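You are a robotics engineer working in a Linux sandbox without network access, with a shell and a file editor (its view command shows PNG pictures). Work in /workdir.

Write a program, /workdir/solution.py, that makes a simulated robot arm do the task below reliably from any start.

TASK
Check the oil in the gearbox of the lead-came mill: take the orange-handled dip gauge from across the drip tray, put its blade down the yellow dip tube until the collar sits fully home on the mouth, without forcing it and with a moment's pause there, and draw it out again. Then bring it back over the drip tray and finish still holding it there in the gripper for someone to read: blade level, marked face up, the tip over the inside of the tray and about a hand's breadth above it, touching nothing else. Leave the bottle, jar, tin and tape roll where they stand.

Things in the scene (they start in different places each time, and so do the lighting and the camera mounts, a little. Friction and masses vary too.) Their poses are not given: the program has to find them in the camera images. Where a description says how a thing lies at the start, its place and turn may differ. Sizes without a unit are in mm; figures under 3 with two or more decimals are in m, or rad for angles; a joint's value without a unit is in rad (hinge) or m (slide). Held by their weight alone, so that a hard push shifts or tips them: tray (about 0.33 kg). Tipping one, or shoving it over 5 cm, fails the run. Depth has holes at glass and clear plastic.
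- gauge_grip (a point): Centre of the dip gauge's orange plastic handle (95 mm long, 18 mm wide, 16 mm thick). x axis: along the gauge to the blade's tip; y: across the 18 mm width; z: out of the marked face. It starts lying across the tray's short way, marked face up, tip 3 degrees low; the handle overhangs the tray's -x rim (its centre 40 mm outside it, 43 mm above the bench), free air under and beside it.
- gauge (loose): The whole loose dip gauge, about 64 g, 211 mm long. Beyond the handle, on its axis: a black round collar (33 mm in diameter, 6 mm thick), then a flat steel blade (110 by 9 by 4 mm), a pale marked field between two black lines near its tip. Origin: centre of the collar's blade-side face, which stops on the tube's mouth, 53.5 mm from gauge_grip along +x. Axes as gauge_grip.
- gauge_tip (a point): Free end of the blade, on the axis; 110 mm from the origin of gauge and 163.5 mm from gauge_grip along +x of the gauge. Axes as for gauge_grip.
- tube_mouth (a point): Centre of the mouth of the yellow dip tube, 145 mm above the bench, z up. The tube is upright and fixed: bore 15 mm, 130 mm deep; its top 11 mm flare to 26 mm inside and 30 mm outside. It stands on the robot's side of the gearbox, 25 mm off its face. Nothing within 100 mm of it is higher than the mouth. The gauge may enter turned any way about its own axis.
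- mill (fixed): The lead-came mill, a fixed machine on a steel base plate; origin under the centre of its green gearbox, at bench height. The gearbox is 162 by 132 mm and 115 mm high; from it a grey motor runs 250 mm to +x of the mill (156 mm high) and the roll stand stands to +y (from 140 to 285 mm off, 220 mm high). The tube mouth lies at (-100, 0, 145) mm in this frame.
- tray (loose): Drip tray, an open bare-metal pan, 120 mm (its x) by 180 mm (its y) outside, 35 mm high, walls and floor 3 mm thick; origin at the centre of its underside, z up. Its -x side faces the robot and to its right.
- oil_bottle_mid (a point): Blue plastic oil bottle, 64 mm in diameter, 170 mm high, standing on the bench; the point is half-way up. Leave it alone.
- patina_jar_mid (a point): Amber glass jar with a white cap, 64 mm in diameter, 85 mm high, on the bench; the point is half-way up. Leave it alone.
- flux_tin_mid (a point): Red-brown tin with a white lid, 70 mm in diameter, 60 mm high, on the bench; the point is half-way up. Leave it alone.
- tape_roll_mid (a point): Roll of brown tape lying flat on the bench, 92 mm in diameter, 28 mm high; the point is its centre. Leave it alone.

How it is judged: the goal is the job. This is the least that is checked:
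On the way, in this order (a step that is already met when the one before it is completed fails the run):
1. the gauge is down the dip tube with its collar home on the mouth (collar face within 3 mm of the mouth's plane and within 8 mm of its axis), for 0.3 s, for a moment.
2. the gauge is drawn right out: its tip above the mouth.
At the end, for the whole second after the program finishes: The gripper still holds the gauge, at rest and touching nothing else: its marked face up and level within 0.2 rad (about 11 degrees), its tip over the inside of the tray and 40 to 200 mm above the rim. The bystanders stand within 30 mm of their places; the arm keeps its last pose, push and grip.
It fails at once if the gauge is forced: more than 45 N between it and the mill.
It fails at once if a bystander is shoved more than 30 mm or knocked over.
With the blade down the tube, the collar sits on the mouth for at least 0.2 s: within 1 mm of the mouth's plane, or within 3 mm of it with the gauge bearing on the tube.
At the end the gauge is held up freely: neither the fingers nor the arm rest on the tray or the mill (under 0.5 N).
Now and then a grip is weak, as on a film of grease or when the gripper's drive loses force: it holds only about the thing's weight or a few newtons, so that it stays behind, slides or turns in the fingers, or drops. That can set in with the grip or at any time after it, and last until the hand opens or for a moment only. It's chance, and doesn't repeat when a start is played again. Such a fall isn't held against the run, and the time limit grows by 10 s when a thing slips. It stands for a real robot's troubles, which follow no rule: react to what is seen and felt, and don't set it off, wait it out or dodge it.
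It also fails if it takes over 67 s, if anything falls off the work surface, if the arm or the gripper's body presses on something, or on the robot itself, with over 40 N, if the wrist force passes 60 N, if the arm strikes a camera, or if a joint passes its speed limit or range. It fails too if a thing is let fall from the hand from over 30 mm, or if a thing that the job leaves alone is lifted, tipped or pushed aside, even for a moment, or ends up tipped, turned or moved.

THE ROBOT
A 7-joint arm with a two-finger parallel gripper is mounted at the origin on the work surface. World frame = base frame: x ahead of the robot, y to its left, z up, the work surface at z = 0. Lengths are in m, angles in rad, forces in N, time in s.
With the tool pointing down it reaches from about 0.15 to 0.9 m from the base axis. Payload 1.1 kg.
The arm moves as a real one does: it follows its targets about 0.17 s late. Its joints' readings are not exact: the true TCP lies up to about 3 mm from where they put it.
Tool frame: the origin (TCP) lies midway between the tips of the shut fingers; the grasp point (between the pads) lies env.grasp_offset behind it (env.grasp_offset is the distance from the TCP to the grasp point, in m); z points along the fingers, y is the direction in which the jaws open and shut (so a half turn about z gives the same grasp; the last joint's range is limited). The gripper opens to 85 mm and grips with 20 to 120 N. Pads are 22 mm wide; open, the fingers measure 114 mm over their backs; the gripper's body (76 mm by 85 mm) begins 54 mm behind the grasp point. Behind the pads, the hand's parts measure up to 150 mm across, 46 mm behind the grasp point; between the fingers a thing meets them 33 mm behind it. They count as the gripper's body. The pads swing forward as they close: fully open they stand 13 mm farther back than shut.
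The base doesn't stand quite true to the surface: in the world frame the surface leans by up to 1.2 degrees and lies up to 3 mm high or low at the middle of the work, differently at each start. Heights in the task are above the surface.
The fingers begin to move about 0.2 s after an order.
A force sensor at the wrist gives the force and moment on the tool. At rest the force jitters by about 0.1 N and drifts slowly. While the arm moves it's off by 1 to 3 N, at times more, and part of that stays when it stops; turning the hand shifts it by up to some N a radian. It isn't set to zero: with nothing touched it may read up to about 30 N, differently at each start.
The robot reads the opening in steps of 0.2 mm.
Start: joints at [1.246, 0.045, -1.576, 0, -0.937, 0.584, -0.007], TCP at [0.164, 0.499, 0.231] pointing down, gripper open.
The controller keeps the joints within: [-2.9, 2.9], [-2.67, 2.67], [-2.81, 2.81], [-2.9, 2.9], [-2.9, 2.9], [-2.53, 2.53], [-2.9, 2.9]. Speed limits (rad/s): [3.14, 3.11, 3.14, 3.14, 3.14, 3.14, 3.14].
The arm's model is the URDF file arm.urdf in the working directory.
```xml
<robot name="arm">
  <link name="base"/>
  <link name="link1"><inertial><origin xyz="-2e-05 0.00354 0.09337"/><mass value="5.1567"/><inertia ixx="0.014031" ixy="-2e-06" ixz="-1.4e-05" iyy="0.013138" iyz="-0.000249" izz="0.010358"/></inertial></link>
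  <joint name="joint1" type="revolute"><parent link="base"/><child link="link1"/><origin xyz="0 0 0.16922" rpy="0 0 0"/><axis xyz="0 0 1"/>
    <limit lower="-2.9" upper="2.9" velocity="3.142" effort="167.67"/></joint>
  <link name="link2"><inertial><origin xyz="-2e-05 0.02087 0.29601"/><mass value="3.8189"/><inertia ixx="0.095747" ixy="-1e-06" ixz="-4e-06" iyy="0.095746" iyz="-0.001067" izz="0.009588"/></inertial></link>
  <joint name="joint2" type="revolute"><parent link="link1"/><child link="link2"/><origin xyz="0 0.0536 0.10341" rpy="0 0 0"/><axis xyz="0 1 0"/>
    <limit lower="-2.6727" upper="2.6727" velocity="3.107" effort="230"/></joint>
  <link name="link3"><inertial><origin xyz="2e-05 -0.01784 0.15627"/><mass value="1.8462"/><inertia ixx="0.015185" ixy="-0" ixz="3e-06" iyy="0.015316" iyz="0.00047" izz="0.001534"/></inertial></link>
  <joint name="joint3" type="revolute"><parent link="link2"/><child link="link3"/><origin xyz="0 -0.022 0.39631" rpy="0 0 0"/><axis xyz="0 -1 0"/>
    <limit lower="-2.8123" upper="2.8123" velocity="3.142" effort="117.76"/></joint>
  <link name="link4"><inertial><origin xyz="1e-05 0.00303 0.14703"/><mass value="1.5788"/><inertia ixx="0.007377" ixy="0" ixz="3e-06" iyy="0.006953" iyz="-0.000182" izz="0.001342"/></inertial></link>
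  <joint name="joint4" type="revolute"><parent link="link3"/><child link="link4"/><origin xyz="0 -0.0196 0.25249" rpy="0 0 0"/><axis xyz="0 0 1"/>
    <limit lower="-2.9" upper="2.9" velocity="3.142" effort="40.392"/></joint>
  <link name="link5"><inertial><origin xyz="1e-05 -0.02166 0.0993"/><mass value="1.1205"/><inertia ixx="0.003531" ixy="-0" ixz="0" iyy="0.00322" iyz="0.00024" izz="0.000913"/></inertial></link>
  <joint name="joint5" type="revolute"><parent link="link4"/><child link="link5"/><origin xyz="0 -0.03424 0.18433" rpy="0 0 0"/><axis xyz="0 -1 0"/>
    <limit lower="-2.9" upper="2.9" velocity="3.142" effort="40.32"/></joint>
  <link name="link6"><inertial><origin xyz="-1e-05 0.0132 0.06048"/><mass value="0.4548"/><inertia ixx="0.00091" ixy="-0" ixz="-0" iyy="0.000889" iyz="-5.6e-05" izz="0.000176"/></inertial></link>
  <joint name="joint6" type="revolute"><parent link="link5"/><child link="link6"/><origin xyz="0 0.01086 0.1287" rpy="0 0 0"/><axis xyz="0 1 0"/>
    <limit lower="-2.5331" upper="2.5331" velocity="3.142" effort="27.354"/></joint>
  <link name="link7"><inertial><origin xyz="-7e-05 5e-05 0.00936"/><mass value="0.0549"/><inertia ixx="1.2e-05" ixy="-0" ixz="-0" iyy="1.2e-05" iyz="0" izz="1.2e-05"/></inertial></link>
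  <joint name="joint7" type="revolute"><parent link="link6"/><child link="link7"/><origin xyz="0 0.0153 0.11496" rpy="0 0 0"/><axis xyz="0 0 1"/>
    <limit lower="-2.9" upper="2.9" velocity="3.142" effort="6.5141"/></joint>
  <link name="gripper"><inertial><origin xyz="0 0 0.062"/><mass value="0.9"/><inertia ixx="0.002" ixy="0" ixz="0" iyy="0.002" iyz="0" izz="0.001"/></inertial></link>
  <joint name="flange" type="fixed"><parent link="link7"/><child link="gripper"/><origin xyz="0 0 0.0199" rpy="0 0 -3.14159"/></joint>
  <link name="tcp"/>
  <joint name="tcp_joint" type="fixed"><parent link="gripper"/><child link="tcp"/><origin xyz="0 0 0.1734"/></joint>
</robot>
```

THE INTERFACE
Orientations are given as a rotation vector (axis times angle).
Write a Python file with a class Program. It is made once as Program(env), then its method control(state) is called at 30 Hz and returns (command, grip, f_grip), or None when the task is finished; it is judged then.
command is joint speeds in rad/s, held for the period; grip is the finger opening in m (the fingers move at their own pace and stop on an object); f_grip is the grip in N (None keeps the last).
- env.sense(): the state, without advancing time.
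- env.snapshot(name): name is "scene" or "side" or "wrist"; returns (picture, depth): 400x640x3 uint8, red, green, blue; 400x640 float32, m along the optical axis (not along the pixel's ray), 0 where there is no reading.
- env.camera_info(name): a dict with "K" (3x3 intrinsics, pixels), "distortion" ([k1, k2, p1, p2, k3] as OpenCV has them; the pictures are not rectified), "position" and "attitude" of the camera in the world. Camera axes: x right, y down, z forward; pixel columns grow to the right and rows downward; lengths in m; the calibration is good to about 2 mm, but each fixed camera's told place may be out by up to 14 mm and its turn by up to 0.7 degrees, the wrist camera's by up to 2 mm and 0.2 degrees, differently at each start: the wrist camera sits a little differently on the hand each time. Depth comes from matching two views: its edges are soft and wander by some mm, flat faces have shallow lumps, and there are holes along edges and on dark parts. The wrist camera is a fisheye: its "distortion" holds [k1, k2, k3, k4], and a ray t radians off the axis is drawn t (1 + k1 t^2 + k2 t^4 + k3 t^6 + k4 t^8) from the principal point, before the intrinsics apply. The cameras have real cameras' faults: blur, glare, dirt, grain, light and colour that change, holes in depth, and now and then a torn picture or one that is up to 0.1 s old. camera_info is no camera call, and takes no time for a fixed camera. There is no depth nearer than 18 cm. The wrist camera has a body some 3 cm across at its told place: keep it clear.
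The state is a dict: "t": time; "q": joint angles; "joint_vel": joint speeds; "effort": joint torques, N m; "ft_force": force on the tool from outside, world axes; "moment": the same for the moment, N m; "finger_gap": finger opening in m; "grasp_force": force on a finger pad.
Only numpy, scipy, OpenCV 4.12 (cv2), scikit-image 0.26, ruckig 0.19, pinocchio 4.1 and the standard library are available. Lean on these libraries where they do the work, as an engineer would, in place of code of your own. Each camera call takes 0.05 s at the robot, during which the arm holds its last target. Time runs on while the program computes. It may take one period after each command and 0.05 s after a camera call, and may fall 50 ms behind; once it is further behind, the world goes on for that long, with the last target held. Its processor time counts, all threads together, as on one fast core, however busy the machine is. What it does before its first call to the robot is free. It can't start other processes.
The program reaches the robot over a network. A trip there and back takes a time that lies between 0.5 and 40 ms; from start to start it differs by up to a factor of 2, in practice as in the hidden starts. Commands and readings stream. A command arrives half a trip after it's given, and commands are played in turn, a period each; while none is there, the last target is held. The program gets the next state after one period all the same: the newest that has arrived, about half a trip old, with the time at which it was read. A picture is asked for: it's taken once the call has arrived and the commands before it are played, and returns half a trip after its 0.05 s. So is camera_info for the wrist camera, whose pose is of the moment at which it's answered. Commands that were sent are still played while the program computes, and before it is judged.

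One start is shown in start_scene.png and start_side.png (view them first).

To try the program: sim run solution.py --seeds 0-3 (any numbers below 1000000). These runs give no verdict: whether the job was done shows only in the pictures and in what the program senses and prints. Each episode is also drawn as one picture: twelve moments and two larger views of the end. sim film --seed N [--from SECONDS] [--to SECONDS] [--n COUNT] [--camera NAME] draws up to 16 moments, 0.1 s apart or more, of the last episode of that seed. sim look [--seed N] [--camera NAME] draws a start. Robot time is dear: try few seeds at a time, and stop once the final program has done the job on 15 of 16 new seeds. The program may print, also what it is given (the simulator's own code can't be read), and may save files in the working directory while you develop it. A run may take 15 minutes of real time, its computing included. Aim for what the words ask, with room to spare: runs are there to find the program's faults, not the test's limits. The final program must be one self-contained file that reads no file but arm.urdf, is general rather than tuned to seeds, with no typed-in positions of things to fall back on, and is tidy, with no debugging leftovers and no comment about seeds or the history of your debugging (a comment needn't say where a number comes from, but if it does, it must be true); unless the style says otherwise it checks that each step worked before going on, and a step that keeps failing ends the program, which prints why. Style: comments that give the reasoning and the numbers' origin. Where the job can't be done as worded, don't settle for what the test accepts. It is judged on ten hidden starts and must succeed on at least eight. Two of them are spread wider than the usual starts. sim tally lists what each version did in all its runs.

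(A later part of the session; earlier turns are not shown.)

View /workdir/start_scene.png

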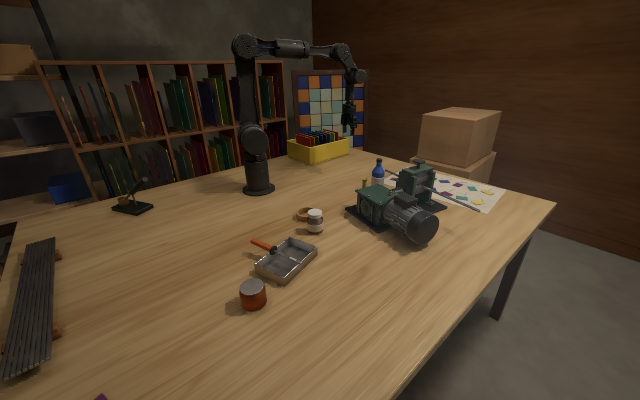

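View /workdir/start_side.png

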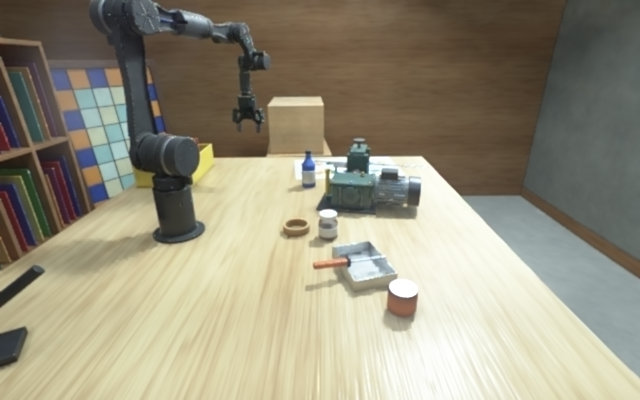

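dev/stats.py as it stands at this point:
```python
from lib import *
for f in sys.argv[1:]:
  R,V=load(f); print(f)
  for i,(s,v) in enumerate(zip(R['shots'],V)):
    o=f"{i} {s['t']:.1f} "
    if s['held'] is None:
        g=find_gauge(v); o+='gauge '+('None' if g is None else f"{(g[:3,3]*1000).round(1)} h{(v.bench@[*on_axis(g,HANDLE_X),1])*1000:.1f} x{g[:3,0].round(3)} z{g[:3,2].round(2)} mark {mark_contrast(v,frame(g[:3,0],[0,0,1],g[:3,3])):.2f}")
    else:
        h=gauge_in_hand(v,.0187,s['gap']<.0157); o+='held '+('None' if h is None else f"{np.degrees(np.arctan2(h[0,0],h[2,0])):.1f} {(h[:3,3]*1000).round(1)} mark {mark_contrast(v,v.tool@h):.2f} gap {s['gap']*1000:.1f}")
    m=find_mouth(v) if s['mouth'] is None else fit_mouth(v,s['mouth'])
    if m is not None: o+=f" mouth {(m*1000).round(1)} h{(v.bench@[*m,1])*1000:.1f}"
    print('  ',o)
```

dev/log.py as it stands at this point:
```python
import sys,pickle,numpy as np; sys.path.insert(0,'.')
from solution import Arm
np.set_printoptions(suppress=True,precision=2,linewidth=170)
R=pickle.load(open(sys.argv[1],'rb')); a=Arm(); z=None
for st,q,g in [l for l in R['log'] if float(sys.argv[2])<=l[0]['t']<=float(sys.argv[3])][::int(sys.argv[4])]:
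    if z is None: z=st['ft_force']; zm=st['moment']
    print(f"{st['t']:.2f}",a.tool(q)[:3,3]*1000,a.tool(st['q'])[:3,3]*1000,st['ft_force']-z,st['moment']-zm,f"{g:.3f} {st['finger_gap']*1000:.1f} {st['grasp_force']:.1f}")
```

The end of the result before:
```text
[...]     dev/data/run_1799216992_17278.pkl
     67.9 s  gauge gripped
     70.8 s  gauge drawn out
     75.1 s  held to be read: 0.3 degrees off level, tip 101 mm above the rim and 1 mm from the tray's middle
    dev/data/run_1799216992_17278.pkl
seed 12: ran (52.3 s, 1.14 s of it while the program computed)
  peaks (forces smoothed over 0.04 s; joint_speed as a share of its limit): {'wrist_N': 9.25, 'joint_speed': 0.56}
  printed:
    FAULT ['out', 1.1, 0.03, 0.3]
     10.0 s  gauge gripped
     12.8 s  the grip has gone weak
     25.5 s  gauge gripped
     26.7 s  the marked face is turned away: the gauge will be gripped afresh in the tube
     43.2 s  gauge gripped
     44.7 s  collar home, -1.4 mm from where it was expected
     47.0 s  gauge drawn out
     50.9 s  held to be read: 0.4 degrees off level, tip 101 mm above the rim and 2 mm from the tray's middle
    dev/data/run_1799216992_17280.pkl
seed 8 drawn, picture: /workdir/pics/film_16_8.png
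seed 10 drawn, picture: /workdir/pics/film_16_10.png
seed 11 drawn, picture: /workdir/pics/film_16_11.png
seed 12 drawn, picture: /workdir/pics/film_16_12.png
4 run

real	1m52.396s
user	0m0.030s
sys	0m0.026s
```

```bash
cd /workdir; python dev/stats.py dev/data/run_17992169* | sed 's/ mouth.*//'; python dev/log.py dev/data/run_1799216992_17275.pkl 20.6 27 5|cut -c1-150;echo; python dev/log.py dev/data/run_1799216992_17275.pkl 31 33 3;echo; python dev/log.py dev/data/run_1799216992_17278.pkl 54 56 3;echo;  python dev/log.py dev/data/run_1799216992_17278.pkl 58.4 64 5
python - <<'E'
import pickle,glob,cv2,numpy as np
T=[cv2.resize(pickle.load(open(f,'rb'))['shots'][-1]['im'][60:260,250:410,::-1],None,fx=2.5,fy=2.5) for f in sorted(glob.glob('dev/data/run_17992169*'))]
cv2.imwrite('m2.png',np.hstack(T))
E
```

View /workdir/m2.png

```text
dev/data/run_1799216992_17275.pkl
   0 0.1 gauge None
   1 2.1 gauge [ 522.  -358.5   41.5] h44.1 x[ 0.912  0.406 -0.061] z[ 0.13 -0.13  0.98] mark 0.27
   2 3.8 gauge [ 524.  -358.8   42.1] h43.7 x[ 0.909  0.413 -0.064] z[ 0.41 -0.91  0.  ] mark 0.38
   3 6.3 gauge [ 523.5 -361.2   44.1] h44.7 x[ 0.91   0.411 -0.056] z[0.06 0.01 1.  ] mark 0.52
   4 10.1 held 50.1 [40.1 -0.4 16.6] mark 0.68 gap 16.7
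   5 14.5 gauge [ 565.6 -275.7   30.2] h19.0 x[0.32  0.929 0.188] z[-0.01 -0.2   0.98] mark 0.41
   6 18.6 gauge [ 565.7 -279.    30.9] h19.0 x[0.332 0.925 0.187] z[-0.06 -0.18  0.98] mark 0.74
   7 22.4 held 50.2 [20.4 -0.4 18.1] mark 0.74 gap 15.6
   8 28.8 gauge [ 566.  -279.7   30.8] h19.1 x[0.326 0.927 0.183] z[-0.05 -0.18  0.98] mark 0.75
   9 35.3 gauge [ 566.1 -279.6   30.7] h19.1 x[0.33  0.926 0.183] z[-0.07 -0.17  0.98] mark 0.62
   10 39.2 held 49.9 [26.9 -0.6 10. ] mark 0.79 gap 16.5
   11 42.3 held 50.0 [26.4 -0.6  9.5] mark 0.83 gap 16.5
   12 43.3 held 50.3 [26.1 -0.6  9.9] mark 0.87 gap 16.5
   13 53.0 held 50.1 [25.4 -0.5  8.8] mark 0.80 gap 16.5
   14 56.5 held 49.7 [27.6 -0.6 10.3] mark 0.70 gap 16.5
   15 57.0 held 49.8 [26.7 -0.5  9.7] mark 0.72 gap 16.5
dev/data/run_1799216992_17278.pkl
   0 0.1 gauge None
   1 2.2 gauge [ 515.8 -311.1   39.6] h44.1 x[ 0.962  0.271 -0.046] z[ 0.1  -0.2   0.97] mark 0.29
   2 3.9 gauge [ 516.7 -310.    39.5] h43.8 x[ 0.959  0.28  -0.051] z[ 0.28 -0.96 -0.05] mark 0.41
   3 6.4 gauge [ 516.2 -313.2   41.4] h44.7 x[ 0.962  0.269 -0.043] z[0.04 0.   1.  ] mark 0.54
   4 10.2 held 50.4 [39.3  0.2 16.4] mark 0.68 gap 16.7
   5 14.3 held 50.0 [39.7  0.2 16. ] mark 0.60 gap 16.7
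   6 15.3 held 50.3 [39.6  0.2 16.4] mark 0.61 gap 16.7
   7 25.1 held 49.9 [40.2  0.2 16.1] mark 0.61 gap 16.7
   8 29.9 gauge [590.    1.7  12.8] h21.3 x[-0.675  0.729 -0.115] z[ 0.73  0.63 -0.28] mark 0.13
   9 32.9 gauge [591.4   2.4  13. ] h21.8 x[-0.672  0.731 -0.113] z[ 0.73  0.64 -0.23] mark 0.01
   10 36.9 held 49.8 [41.8  1.  35.5] mark 0.04 gap 13.7
   11 39.5 held 50.0 [41.3  0.9 34.6] mark 0.08 gap 13.7
   12 40.5 held 50.0 [43.3  0.8 36.3] mark 0.08 gap 13.7
   13 50.8 gauge [504.5 277.7 139.2] h198.0 x[ 0.004 -0.004 -1.   ] z[ 0.98 -0.22  0.  ] mark -0.01
   14 55.8 gauge [506.4 277.4 139.4] h197.9 x[ 0.01  -0.005 -1.   ] z[ 0.98 -0.21  0.01] mark 0.03
   15 65.2 gauge [506.7 276.9 139.7] h198.3 x[ 0.003 -0.004 -1.   ] z[ 0.98 -0.19  0.  ] mark 0.01
   16 70.8 held 49.6 [41.2 -0.  15.4] mark 0.68 gap 16.9
   17 74.5 held 50.0 [40.8  0.  15.9] mark 0.65 gap 16.9
   18 75.1 held 49.9 [41.1  0.  15.9] mark 0.65 gap 16.9
dev/data/run_1799216992_17280.pkl
   0 0.3 gauge None
   1 2.3 gauge [ 451.9 -242.1   43.6] h44.8 x[ 0.962  0.271 -0.043] z[0.03 0.04 1.  ] mark 0.59
   2 4.0 gauge [ 454.  -242.7   44.7] h44.0 x[ 0.962  0.268 -0.045] z[ 0.27 -0.96  0.01] mark 0.44
   3 7.3 gauge [ 452.3 -245.    47.3] h44.9 x[ 0.963  0.268 -0.039] z[ 0.05 -0.03  1.  ] mark 0.45
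   4 11.2 held 49.9 [40.  -0.4 16. ] mark 0.65 gap 16.7
   5 17.0 gauge [ 502.4 -119.7   33. ] h42.4 x[ 0.331  0.914 -0.234] z[ 0.94 -0.31  0.11] mark 0.02
   6 19.8 gauge [ 501.7 -120.9   34.5] h42.7 x[ 0.338  0.91  -0.238] z[ 0.94 -0.31  0.14] mark 0.02
   7 21.2 gauge [ 503.5 -121.5   33.9] h42.3 x[ 0.339  0.91  -0.239] z[ 0.94 -0.3   0.19] mark 0.00
   8 21.3 gauge [ 503.5 -121.5   33.8] h42.1 x[ 0.339  0.91  -0.238] z[ 0.94 -0.3   0.19] mark 0.00
   9 26.7 held 49.3 [44.9  0.1 34.6] mark 0.07 gap 14.1
   10 29.7 held 49.8 [43.4  0.4 33.2] mark 0.01 gap 14.1
   11 30.7 held 50.0 [42.2  0.4 32.6] mark 0.06 gap 14.1
   12 40.5 gauge [590.2 122.5 142.9] h198.3 x[ 0.01  -0.002 -1.   ] z[-0.99  0.12 -0.01] mark 0.00
   13 47.0 held 50.3 [42.6 -0.3 15.9] mark 0.71 gap 16.7
   14 50.4 held 50.7 [40.6 -0.3 15.3] mark 0.68 gap 16.7
   15 50.9 held 50.7 [40.7 -0.3 15.3] mark 0.66 gap 16.7
dev/data/run_1799216992_17281.pkl
   0 0.2 gauge None
   1 2.2 gauge [ 457.  -378.    37.2] h44.8 x[ 0.757  0.652 -0.055] z[0.03 0.05 1.  ] mark 0.36
   2 3.9 gauge [ 459.4 -378.1   38.4] h43.8 x[ 0.756  0.652 -0.055] z[ 0.65 -0.76 -0.01] mark 0.53
   3 6.6 gauge [ 457.1 -380.7   41.4] h44.8 x[ 0.76   0.648 -0.054] z[0.02 0.06 1.  ] mark 0.63
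   4 10.5 held 50.1 [39.5 -0.6 15.9] mark 0.66 gap 16.7
   5 13.9 held 50.2 [39.7 -0.5 16. ] mark 0.63 gap 16.7
   6 14.8 held 49.9 [39.7 -0.5 15.5] mark 0.65 gap 16.7
   7 24.7 held 50.2 [39.5 -0.6 15.7] mark 0.67 gap 16.7
   8 30.5 gauge [ 424.1 -459.1   24.6] h17.0 x[0.864 0.471 0.177] z[ 0.48 -0.88 -0.  ] mark 0.09
   9 34.3 gauge [ 422.2 -461.5   26.1] h17.2 x[0.87  0.46  0.176] z[ 0.46 -0.89  0.02] mark 0.06
   10 35.9 gauge [ 422.4 -461.6   27.3] h17.3 x[0.869 0.463 0.177] z[ 0.46 -0.89  0.04] mark -0.00
   11 36.0 gauge [ 422.4 -461.6   27.2] h17.3 x[0.868 0.462 0.179] z[ 0.47 -0.88 -0.01] mark -0.00
   12 41.4 held 50.1 [32.8 -1.  21.3] mark 0.12 gap 14.3
   13 45.2 held 49.9 [33.2 -1.2 20.7] mark 0.11 gap 14.3
   14 46.2 held 50.3 [33.8 -1.2 22. ] mark 0.14 gap 14.3
   15 56.2 gauge [555.9  34.7 143. ] h198.0 x[-0.021  0.012 -1.   ] z[0.23 0.97 0.01] mark -0.00
   16 62.2 held 50.3 [42.2 -1.3 14.4] mark 0.64 gap 16.9
   17 65.2 held 50.5 [42.  -1.3 14.8] mark 0.75 gap 16.9
   18 65.8 held 50.4 [41.6 -1.3 14.2] mark 0.74 gap 16.9
20.62 [ 557.09 -302.85   22.74] [ 557.62 -303.86   24.22] [0. 0. 0.] [0. 0. 0.] 0.000 50.1 0.0
20.78 [ 557.09 -302.85   22.74] [ 557.43 -303.59   23.52] [-0.1   0.2  -0.19] [ 0. -0. -0.] 0.000 28.0 0.0
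20.95 [ 557.09 -302.85   22.74] [ 557.61 -303.46   23.57] [-0.67 -0.17  2.32] [ 0.25 -0.04  0.08] 0.000 15.6 79.5
21.12 [ 557.09 -302.85   22.74] [ 557.6  -303.46   23.58] [-0.85 -0.24  2.21] [ 0.26 -0.03  0.07] 0.000 15.6 79.5
21.28 [ 557.1  -302.85   23.89] [ 557.67 -303.33   23.57] [-0.69 -0.74  2.34] [ 0.24 -0.03  0.07] 0.000 15.6 79.5
21.45 [ 557.19 -302.87   37.37] [ 557.7  -303.34   23.57] [-0.69 -0.61  2.37] [ 0.22 -0.06  0.06] 0.000 15.6 79.5
21.62 [ 557.35 -302.91   61.35] [ 557.74 -303.28   30.56] [-0.39  0.04 -1.98] [-0.14  0.04 -0.  ] 0.000 15.6 79.4
21.78 [ 557.47 -302.94   79.26] [ 557.36 -301.58   54.56] [-0.23 -0.44 -0.45] [-0.09  0.03  0.  ] 0.000 15.6 79.4
21.95 [ 557.49 -302.95   82.74] [ 558.05 -301.45   75.17] [-0.34 -0.12  0.04] [-0.06  0.02 -0.  ] 0.000 15.6 79.4
22.12 [ 557.49 -302.95   82.74] [ 558.12 -302.56   82.05] [-0.36 -0.21 -0.57] [-0.07  0.03 -0.  ] 0.000 15.6 79.4
22.28 [ 557.49 -302.95   82.74] [ 557.62 -302.88   82.48] [-0.24  0.01 -0.53] [-0.11  0.05  0.  ] 0.000 15.6 79.4
22.56 [ 557.51 -302.96   82.92] [ 557.63 -303.24   82.78] [-0.1   0.2  -0.76] [-0.09  0.03 -0.  ] 0.000 15.6 79.4
22.73 [ 557.73 -302.98   85.75] [ 557.72 -303.38   83.19] [-0.25 -0.08 -0.57] [-0.07  0.03  0.  ] 0.000 17.3 26.7
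22.89 [ 558.   -302.59   89.15] [ 557.88 -303.43   85.73] [-0.08  0.01 -0.95] [-0.1   0.03  0.01] 0.000 15.4 80.9
23.06 [ 558.02 -302.55   89.35] [ 558.07 -303.79   89.18] [-0.41  0.41 -0.71] [-0.08  0.04  0.01] 0.000 15.4 80.9
23.23 [ 558.02 -302.55   89.35] [ 558.07 -303.77   90.03] [-0.1   0.07 -0.63] [-0.09  0.03  0.  ] 0.000 15.4 80.9
23.39 [ 558.02 -302.55   89.35] [ 558.06 -303.76   90.06] [ 0.06  0.2  -0.62] [-0.09  0.04 -0.01] 0.000 15.4 80.9
23.56 [ 558.02 -302.55   89.35] [ 558.13 -303.65   90.05] [-0.04  0.23 -0.51] [-0.09  0.04  0.  ] 0.000 15.4 80.9
23.73 [ 558.02 -302.55   89.11] [ 558.36 -303.21   90.06] [-0.12  0.17 -0.66] [-0.1   0.03  0.01] 0.000 15.4 80.9
23.89 [ 558.01 -302.56   88.21] [ 558.45 -303.     90.03] [-0.23  0.03 -0.64] [-0.09  0.04 -0.  ] 0.000 15.4 80.9
24.06 [ 557.98 -302.57   86.38] [ 558.5  -302.93   90.06] [-0.03  0.   -0.7 ] [-0.1   0.04  0.  ] 0.000 15.4 80.9
24.23 [ 557.94 -302.58   83.48] [ 558.5  -302.93   90.04] [-0.19 -0.   -0.67] [-0.1   0.04 -0.  ] 0.000 15.4 80.9
24.39 [ 557.88 -302.6    79.51] [ 558.34 -302.63   88.03] [-0.62  0.13 -0.39] [-0.08  0.04  0.02] 0.000 15.4 80.9
24.56 [ 557.81 -302.62   74.55] [ 559.07 -303.53   82.93] [-0.23  0.12 -0.58] [-0.09  0.03  0.  ] 0.000 15.4 80.9
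24.73 [ 557.73 -302.64   68.79] [ 558.69 -303.6    77.05] [-0.15  0.05 -0.93] [-0.1   0.04  0.01] 0.000 15.4 80.9
24.89 [ 557.65 -302.67   62.46] [ 558.24 -303.22   70.71] [ 0.22  0.02 -0.31] [-0.11  0.04  0.  ] 0.000 15.4 80.9
25.06 [ 557.55 -302.7    55.84] [ 558.01 -303.17   64.29] [ 0.42  0.3  -0.34] [-0.1   0.04  0.  ] 0.000 15.4 80.9
25.23 [ 557.46 -302.73   49.23] [ 557.9  -303.15   57.62] [-0.    0.29 -0.44] [-0.1   0.03 -0.01] 0.000 15.4 80.9
25.39 [ 557.37 -302.76   42.93] [ 557.77 -303.2    50.99] [ 0.43  0.06 -0.6 ] [-0.1   0.04  0.01] 0.000 15.4 80.9
25.56 [ 557.29 -302.78   37.21] [ 557.7  -303.22   44.66] [-0.04 -0.18 -0.63] [-0.1   0.05  0.01] 0.000 15.4 80.9
25.73 [ 557.22 -302.8    32.31] [ 557.6  -303.23   38.8 ] [-0.24 -0.03 -0.54] [-0.1   0.04  0.  ] 0.000 15.4 80.9
25.89 [ 557.17 -302.82   28.4 ] [ 557.53 -303.26   33.78] [-0.08  0.31 -0.56] [-0.09  0.04  0.  ] 0.000 15.4 80.9
26.06 [ 557.18 -302.86   27.5 ] [ 557.26 -302.9    30.4 ] [ 0.15 -0.9   4.52] [ 0.77 -0.32 -0.1 ] 0.000 15.4 81.1
26.23 [ 557.26 -302.9    30.4 ] [ 557.15 -302.73   29.11] [-0.03 -1.31  6.74] [ 1.21 -0.51 -0.13] 0.000 15.4 81.1
26.39 [ 557.26 -302.9    30.4 ] [ 557.16 -302.76   29.15] [ 0.18 -1.31  6.72] [ 1.21 -0.5  -0.13] 0.000 15.4 81.1
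26.56 [ 557.26 -302.9    30.4 ] [ 557.17 -302.75   29.11] [ 0.07 -1.35  6.79] [ 1.21 -0.51 -0.12] 0.040 15.4 81.1
26.73 [ 557.26 -302.9    30.4 ] [ 557.14 -302.83   28.9 ] [ 0.06  0.31 -0.07] [-0.01  0.   -0.  ] 0.040 22.7 0.0
26.89 [ 557.26 -302.9    30.4 ] [ 557.15 -302.85   28.86] [-0.18  0.36 -0.1 ] [0.   0.   0.01] 0.040 40.0 0.0

31.02 [ 557.41 -304.18   25.67] [ 557.81 -305.02   26.53] [0. 0. 0.] [0. 0. 0.] 0.000 18.0 1.7
31.12 [ 557.41 -304.18   25.67] [ 558.01 -304.94   26.7 ] [-1.15  0.28  2.78] [0.33 0.12 0.23] 0.000 15.2 78.1
31.22 [ 557.41 -304.18   25.67] [ 558.04 -304.93   26.72] [-1.12  0.17  2.65] [0.32 0.13 0.24] 0.000 15.2 78.1
31.32 [ 557.41 -304.18   25.67] [ 558.03 -304.91   26.7 ] [-1.23 -0.01  2.61] [0.32 0.14 0.23] 0.000 15.2 78.1
31.42 [ 557.41 -304.19   26.03] [ 558.19 -304.73   26.7 ] [-0.98 -0.69  3.92] [0.42 0.04 0.21] 0.000 15.2 78.2
31.52 [ 557.43 -304.19   28.65] [ 558.11 -304.45   26.34] [-0.23  0.36  0.35] [0.03 0.15 0.15] 0.000 17.8 5.3
31.62 [ 557.45 -304.19   31.19] [ 558.06 -304.34   26.29] [-0.38  0.41  0.43] [0.04 0.15 0.14] 0.000 17.8 4.9
31.72 [ 557.45 -304.19   31.53] [ 558.02 -304.32   26.27] [-0.59  0.51  0.15] [0.03 0.16 0.17] 0.000 17.8 4.9
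31.82 [ 557.45 -304.19   31.53] [ 558.25 -304.63   27.24] [-0.36  0.52 -0.33] [-0.05  0.17  0.15] 0.000 17.8 4.8
31.92 [ 557.45 -304.19   31.53] [ 558.32 -304.69   29.02] [-0.42  0.45 -0.19] [-0.02  0.18  0.16] 0.000 17.8 4.7
32.02 [ 557.45 -304.19   31.53] [ 558.36 -304.69   30.28] [-0.28  0.52 -0.65] [-0.09  0.19  0.15] 0.000 15.2 78.1
32.12 [ 557.45 -304.19   31.53] [ 558.24 -304.54   31.01] [-0.52  0.62 -0.81] [-0.08  0.2   0.13] 0.000 15.2 78.1
32.22 [ 557.45 -304.19   31.53] [ 558.14 -304.39   31.46] [-0.47  0.47 -0.4 ] [-0.08  0.2   0.13] 0.000 15.2 78.2
32.32 [ 557.45 -304.19   31.44] [ 558.08 -304.32   31.72] [-0.39  0.59 -0.46] [-0.09  0.19  0.14] 0.000 15.2 78.2
32.42 [ 557.43 -304.19   28.76] [ 558.05 -304.26   31.85] [-0.53  0.47 -0.63] [-0.09  0.18  0.15] 0.000 15.2 78.2
32.52 [ 557.41 -304.18   25.83] [ 558.03 -304.26   31.83] [-0.51  0.64 -0.58] [-0.07  0.2   0.14] 0.000 15.2 78.2
32.62 [ 557.41 -304.18   25.67] [ 558.03 -304.24   31.8 ] [-0.58  0.68 -0.48] [-0.07  0.18  0.13] 0.000 15.2 78.2
32.72 [ 557.41 -304.18   25.67] [ 557.75 -303.89   30.76] [-0.31  0.19 -0.21] [-0.08  0.2   0.14] 0.000 15.2 78.2
32.82 [ 557.41 -304.18   25.67] [ 557.65 -303.73   29.18] [-0.31  0.06  0.23] [0.06 0.14 0.13] 0.000 15.2 78.1
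32.92 [ 557.41 -304.18   25.67] [ 557.55 -303.66   28.2 ] [-0.4   0.25  1.46] [0.3  0.04 0.12] 0.040 15.2 78.2

54.02 [501.2  263.87 180.7 ] [501.46 264.18 181.16] [0. 0. 0.] [0. 0. 0.] 0.040 40.0 0.0
54.12 [501.25 264.12 180.91] [501.46 264.12 181.18] [-0.11 -0.08  0.05] [ 0.   -0.02  0.01] 0.040 40.0 0.0
54.22 [501.9  267.04 183.41] [501.45 264.15 181.19] [-0.03  0.03  0.02] [ 0.01 -0.01  0.  ] 0.040 40.0 0.0
54.32 [503.56 274.61 189.87] [501.47 264.18 181.23] [-0.41 -0.28 -0.44] [ 0.   -0.01 -0.01] 0.040 40.0 0.0
54.42 [506.19 286.53 200.07] [502.03 266.24 185.56] [-0.54  0.09 -0.49] [-0.02 -0.01 -0.  ] 0.040 40.0 0.0
54.52 [509.38 301.05 212.47] [503.28 274.25 193.25] [ 0.63  0.18 -0.21] [-0.   -0.02  0.01] 0.040 40.0 0.0
54.62 [512.59 315.63 224.93] [505.25 286.22 202.82] [-0.25 -0.29 -0.4 ] [ 0.   -0.01 -0.01] 0.040 40.0 0.0
54.72 [515.25 327.71 235.25] [508.57 300.08 214.42] [ 0.73 -0.5  -0.04] [ 0.   -0.01 -0.  ] 0.040 40.0 0.0
54.82 [516.95 335.47 241.88] [511.87 314.01 226.06] [0.35 0.89 0.02] [ 0.   -0.02  0.  ] 0.040 40.0 0.0
54.92 [517.64 338.57 244.53] [514.47 325.54 235.61] [ 0.64  0.   -0.26] [-0.   -0.02  0.  ] 0.040 40.0 0.0
55.02 [517.7  338.86 244.77] [516.1  333.14 241.84] [ 0.46  0.42 -0.09] [-0.01 -0.02  0.01] 0.040 40.0 0.0
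55.12 [517.7  338.86 244.77] [517.13 336.65 244.66] [0.06 0.02 0.15] [-0.   -0.02  0.01] 0.050 40.0 0.0
55.22 [517.7  338.86 244.77] [517.4  337.8  245.27] [0.   0.26 0.05] [ 0.   -0.01  0.01] 0.050 40.0 0.0
55.32 [517.7  338.86 244.77] [517.48 338.23 245.33] [-0.01  0.37  0.04] [ 0.01 -0.   -0.01] 0.050 47.1 0.0
55.42 [517.7  338.86 244.77] [517.63 338.51 245.38] [-0.01  0.01  0.18] [-0.   -0.01  0.  ] 0.050 50.1 0.0
55.52 [517.7  338.86 244.77] [517.71 338.72 245.43] [-0.19  0.08  0.06] [-0.   -0.01  0.01] 0.050 50.1 0.0
55.62 [517.7  338.86 244.77] [517.78 338.88 245.36] [0.06 0.1  0.06] [ 0.   -0.01  0.  ] 0.050 50.1 0.0
55.72 [517.69 338.78 244.71] [517.82 338.98 245.33] [ 0.09 -0.13 -0.03] [ 0.01 -0.01  0.  ] 0.050 50.1 0.0
55.92 [517.01 335.23 241.7 ] [517.88 339.01 245.29] [ 0.09  0.19 -0.08] [ 0.   -0.02  0.  ] 0.050 50.1 0.0

58.42 [503.02 263.64 180.94] [503.05 263.84 181.57] [0. 0. 0.] [0. 0. 0.] 0.000 16.9 79.2
58.59 [503.02 263.64 180.78] [503.03 263.83 181.55] [-0.04  0.   -0.01] [-0.01 -0.   -0.  ] 0.000 16.9 79.2
58.76 [503.02 263.64 179.78] [503.03 263.78 181.53] [0.22 0.4  1.33] [-0.12 -0.03  0.02] 0.000 16.9 79.4
58.92 [503.03 263.63 179.07] [502.93 263.69 181.51] [0.41 0.97 4.  ] [-0.34 -0.    0.04] 0.000 16.9 79.7
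59.09 [503.03 263.63 179.07] [502.93 263.67 181.49] [0.08 1.45 6.52] [-0.58  0.1  -0.  ] 0.000 16.9 79.9
59.26 [503.02 263.64 180.71] [502.93 263.66 181.48] [-0.01  1.48  6.61] [-0.59  0.12 -0.01] 0.000 16.9 79.9
59.42 [502.96 263.67 187.76] [502.94 263.67 181.51] [-0.04  0.67  2.38] [-0.18  0.02  0.01] 0.000 16.9 79.7
59.59 [502.86 263.74 201.71] [502.78 263.68 183.71] [-0.15  0.02 -1.21] [ 0.14 -0.05  0.03] 0.000 16.9 79.1
59.76 [502.73 263.81 218.5 ] [502.33 263.24 197.32] [ 0.07 -0.02 -0.55] [ 0.07 -0.07  0.05] 0.000 18.0 4.7
59.92 [502.69 263.84 224.1 ] [502.7  263.05 215.08] [-2.14  0.12 -0.66] [ 0.29  0.49 -0.31] 0.000 16.9 81.0
60.09 [502.69 263.84 224.1 ] [502.77 263.78 223.27] [-2.36  0.47 -0.54] [ 0.27  0.56 -0.33] 0.000 16.9 81.0
60.26 [502.69 263.84 224.1 ] [502.76 263.89 224.14] [-2.2   0.46 -1.11] [ 0.28  0.51 -0.29] 0.000 16.9 81.0
60.42 [502.69 263.84 224.1 ] [502.74 263.96 224.37] [-2.21  0.45 -1.01] [ 0.27  0.53 -0.31] 0.000 16.9 81.0
60.59 [502.71 263.83 222.44] [502.77 264.   224.48] [-2.45  0.43 -1.23] [ 0.27  0.56 -0.32] 0.000 16.9 81.0
60.76 [502.74 263.81 217.6 ] [502.78 263.99 224.47] [-2.39  0.45 -1.05] [ 0.28  0.57 -0.33] 0.000 16.9 81.0
60.92 [502.77 263.78 212.6 ] [502.85 263.99 224.12] [-5.17  0.71  0.77] [ 0.13  1.18 -0.64] 0.000 16.9 81.2
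61.09 [502.79 263.76 207.61] [502.77 263.89 218.87] [-3.95  1.12  0.71] [ 0.16  1.05 -0.58] 0.000 16.9 81.2
61.26 [502.83 263.74 202.61] [502.81 264.24 211.21] [-3.48 -0.43  0.27] [-0.08  0.83 -0.43] 0.000 16.9 81.1
61.42 [502.87 263.72 197.61] [502.78 264.45 204.88] [-3.15 -0.88  0.18] [-0.24  0.68 -0.36] 0.000 16.9 81.0
61.59 [502.9  263.7  192.61] [502.9  264.2  199.39] [-3.18 -0.7   0.83] [-0.2   0.72 -0.4 ] 0.000 16.9 81.0
61.76 [502.94 263.68 188.14] [502.97 264.05 194.2 ] [-3.9  -0.68  0.72] [-0.16  0.78 -0.45] 0.000 16.9 81.0
61.92 [502.96 263.67 185.78] [503.   263.95 189.55] [-3.55 -0.85  0.63] [-0.15  0.8  -0.49] 0.000 16.9 81.0
62.09 [502.96 263.66 184.6 ] [503.03 263.9  186.82] [-4.49 -0.48  0.72] [-0.15  0.85 -0.53] 0.000 16.9 81.0
62.26 [502.97 263.66 183.6 ] [503.02 263.91 185.46] [-4.64 -0.64  0.7 ] [-0.16  0.91 -0.58] 0.000 16.9 81.1
62.42 [502.97 263.65 182.6 ] [503.04 263.88 184.38] [-5.01 -0.44  0.96] [-0.17  0.96 -0.61] 0.000 16.9 81.1
62.59 [502.97 263.64 181.96] [503.05 263.85 183.75] [-4.65  0.01  4.2 ] [-0.54  1.05 -0.62] 0.000 16.9 81.2
62.76 [502.96 263.64 182.02] [503.   263.82 183.71] [-4.85  0.25  6.33] [-0.77  1.16 -0.64] 0.040 16.9 81.5
62.92 [502.96 263.64 182.02] [503.   263.82 183.71] [-4.69  0.24  6.53] [-0.78  1.16 -0.65] 0.040 16.9 81.5
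63.09 [502.96 263.64 182.02] [505.73 265.18 181.38] [-0.05 -0.02 -0.05] [ 0.   -0.05  0.04] 0.040 33.8 0.0
63.26 [502.96 263.64 182.02] [505.65 264.96 181.08] [-0.08 -0.16 -0.03] [ 0.   -0.06  0.04] 0.040 40.0 0.0
63.42 [503.12 264.42 182.68] [505.59 264.95 181.04] [-0.04  0.01  0.1 ] [-0.   -0.06  0.04] 0.040 40.0 0.0
63.59 [505.17 274.41 191.19] [505.49 264.84 180.67] [ 0.23 -0.21 -0.58] [ 0.02 -0.07  0.04] 0.040 40.0 0.0
63.76 [509.57 295.95 209.53] [505.63 271.33 188.  ] [ 0.38 -0.47 -0.48] [-0.   -0.05  0.04] 0.040 40.0 0.0
63.92 [514.49 320.   230.01] [508.89 291.25 204.62] [ 0.23 -0.84 -0.26] [ 0.01 -0.06  0.04] 0.040 40.0 0.0
```

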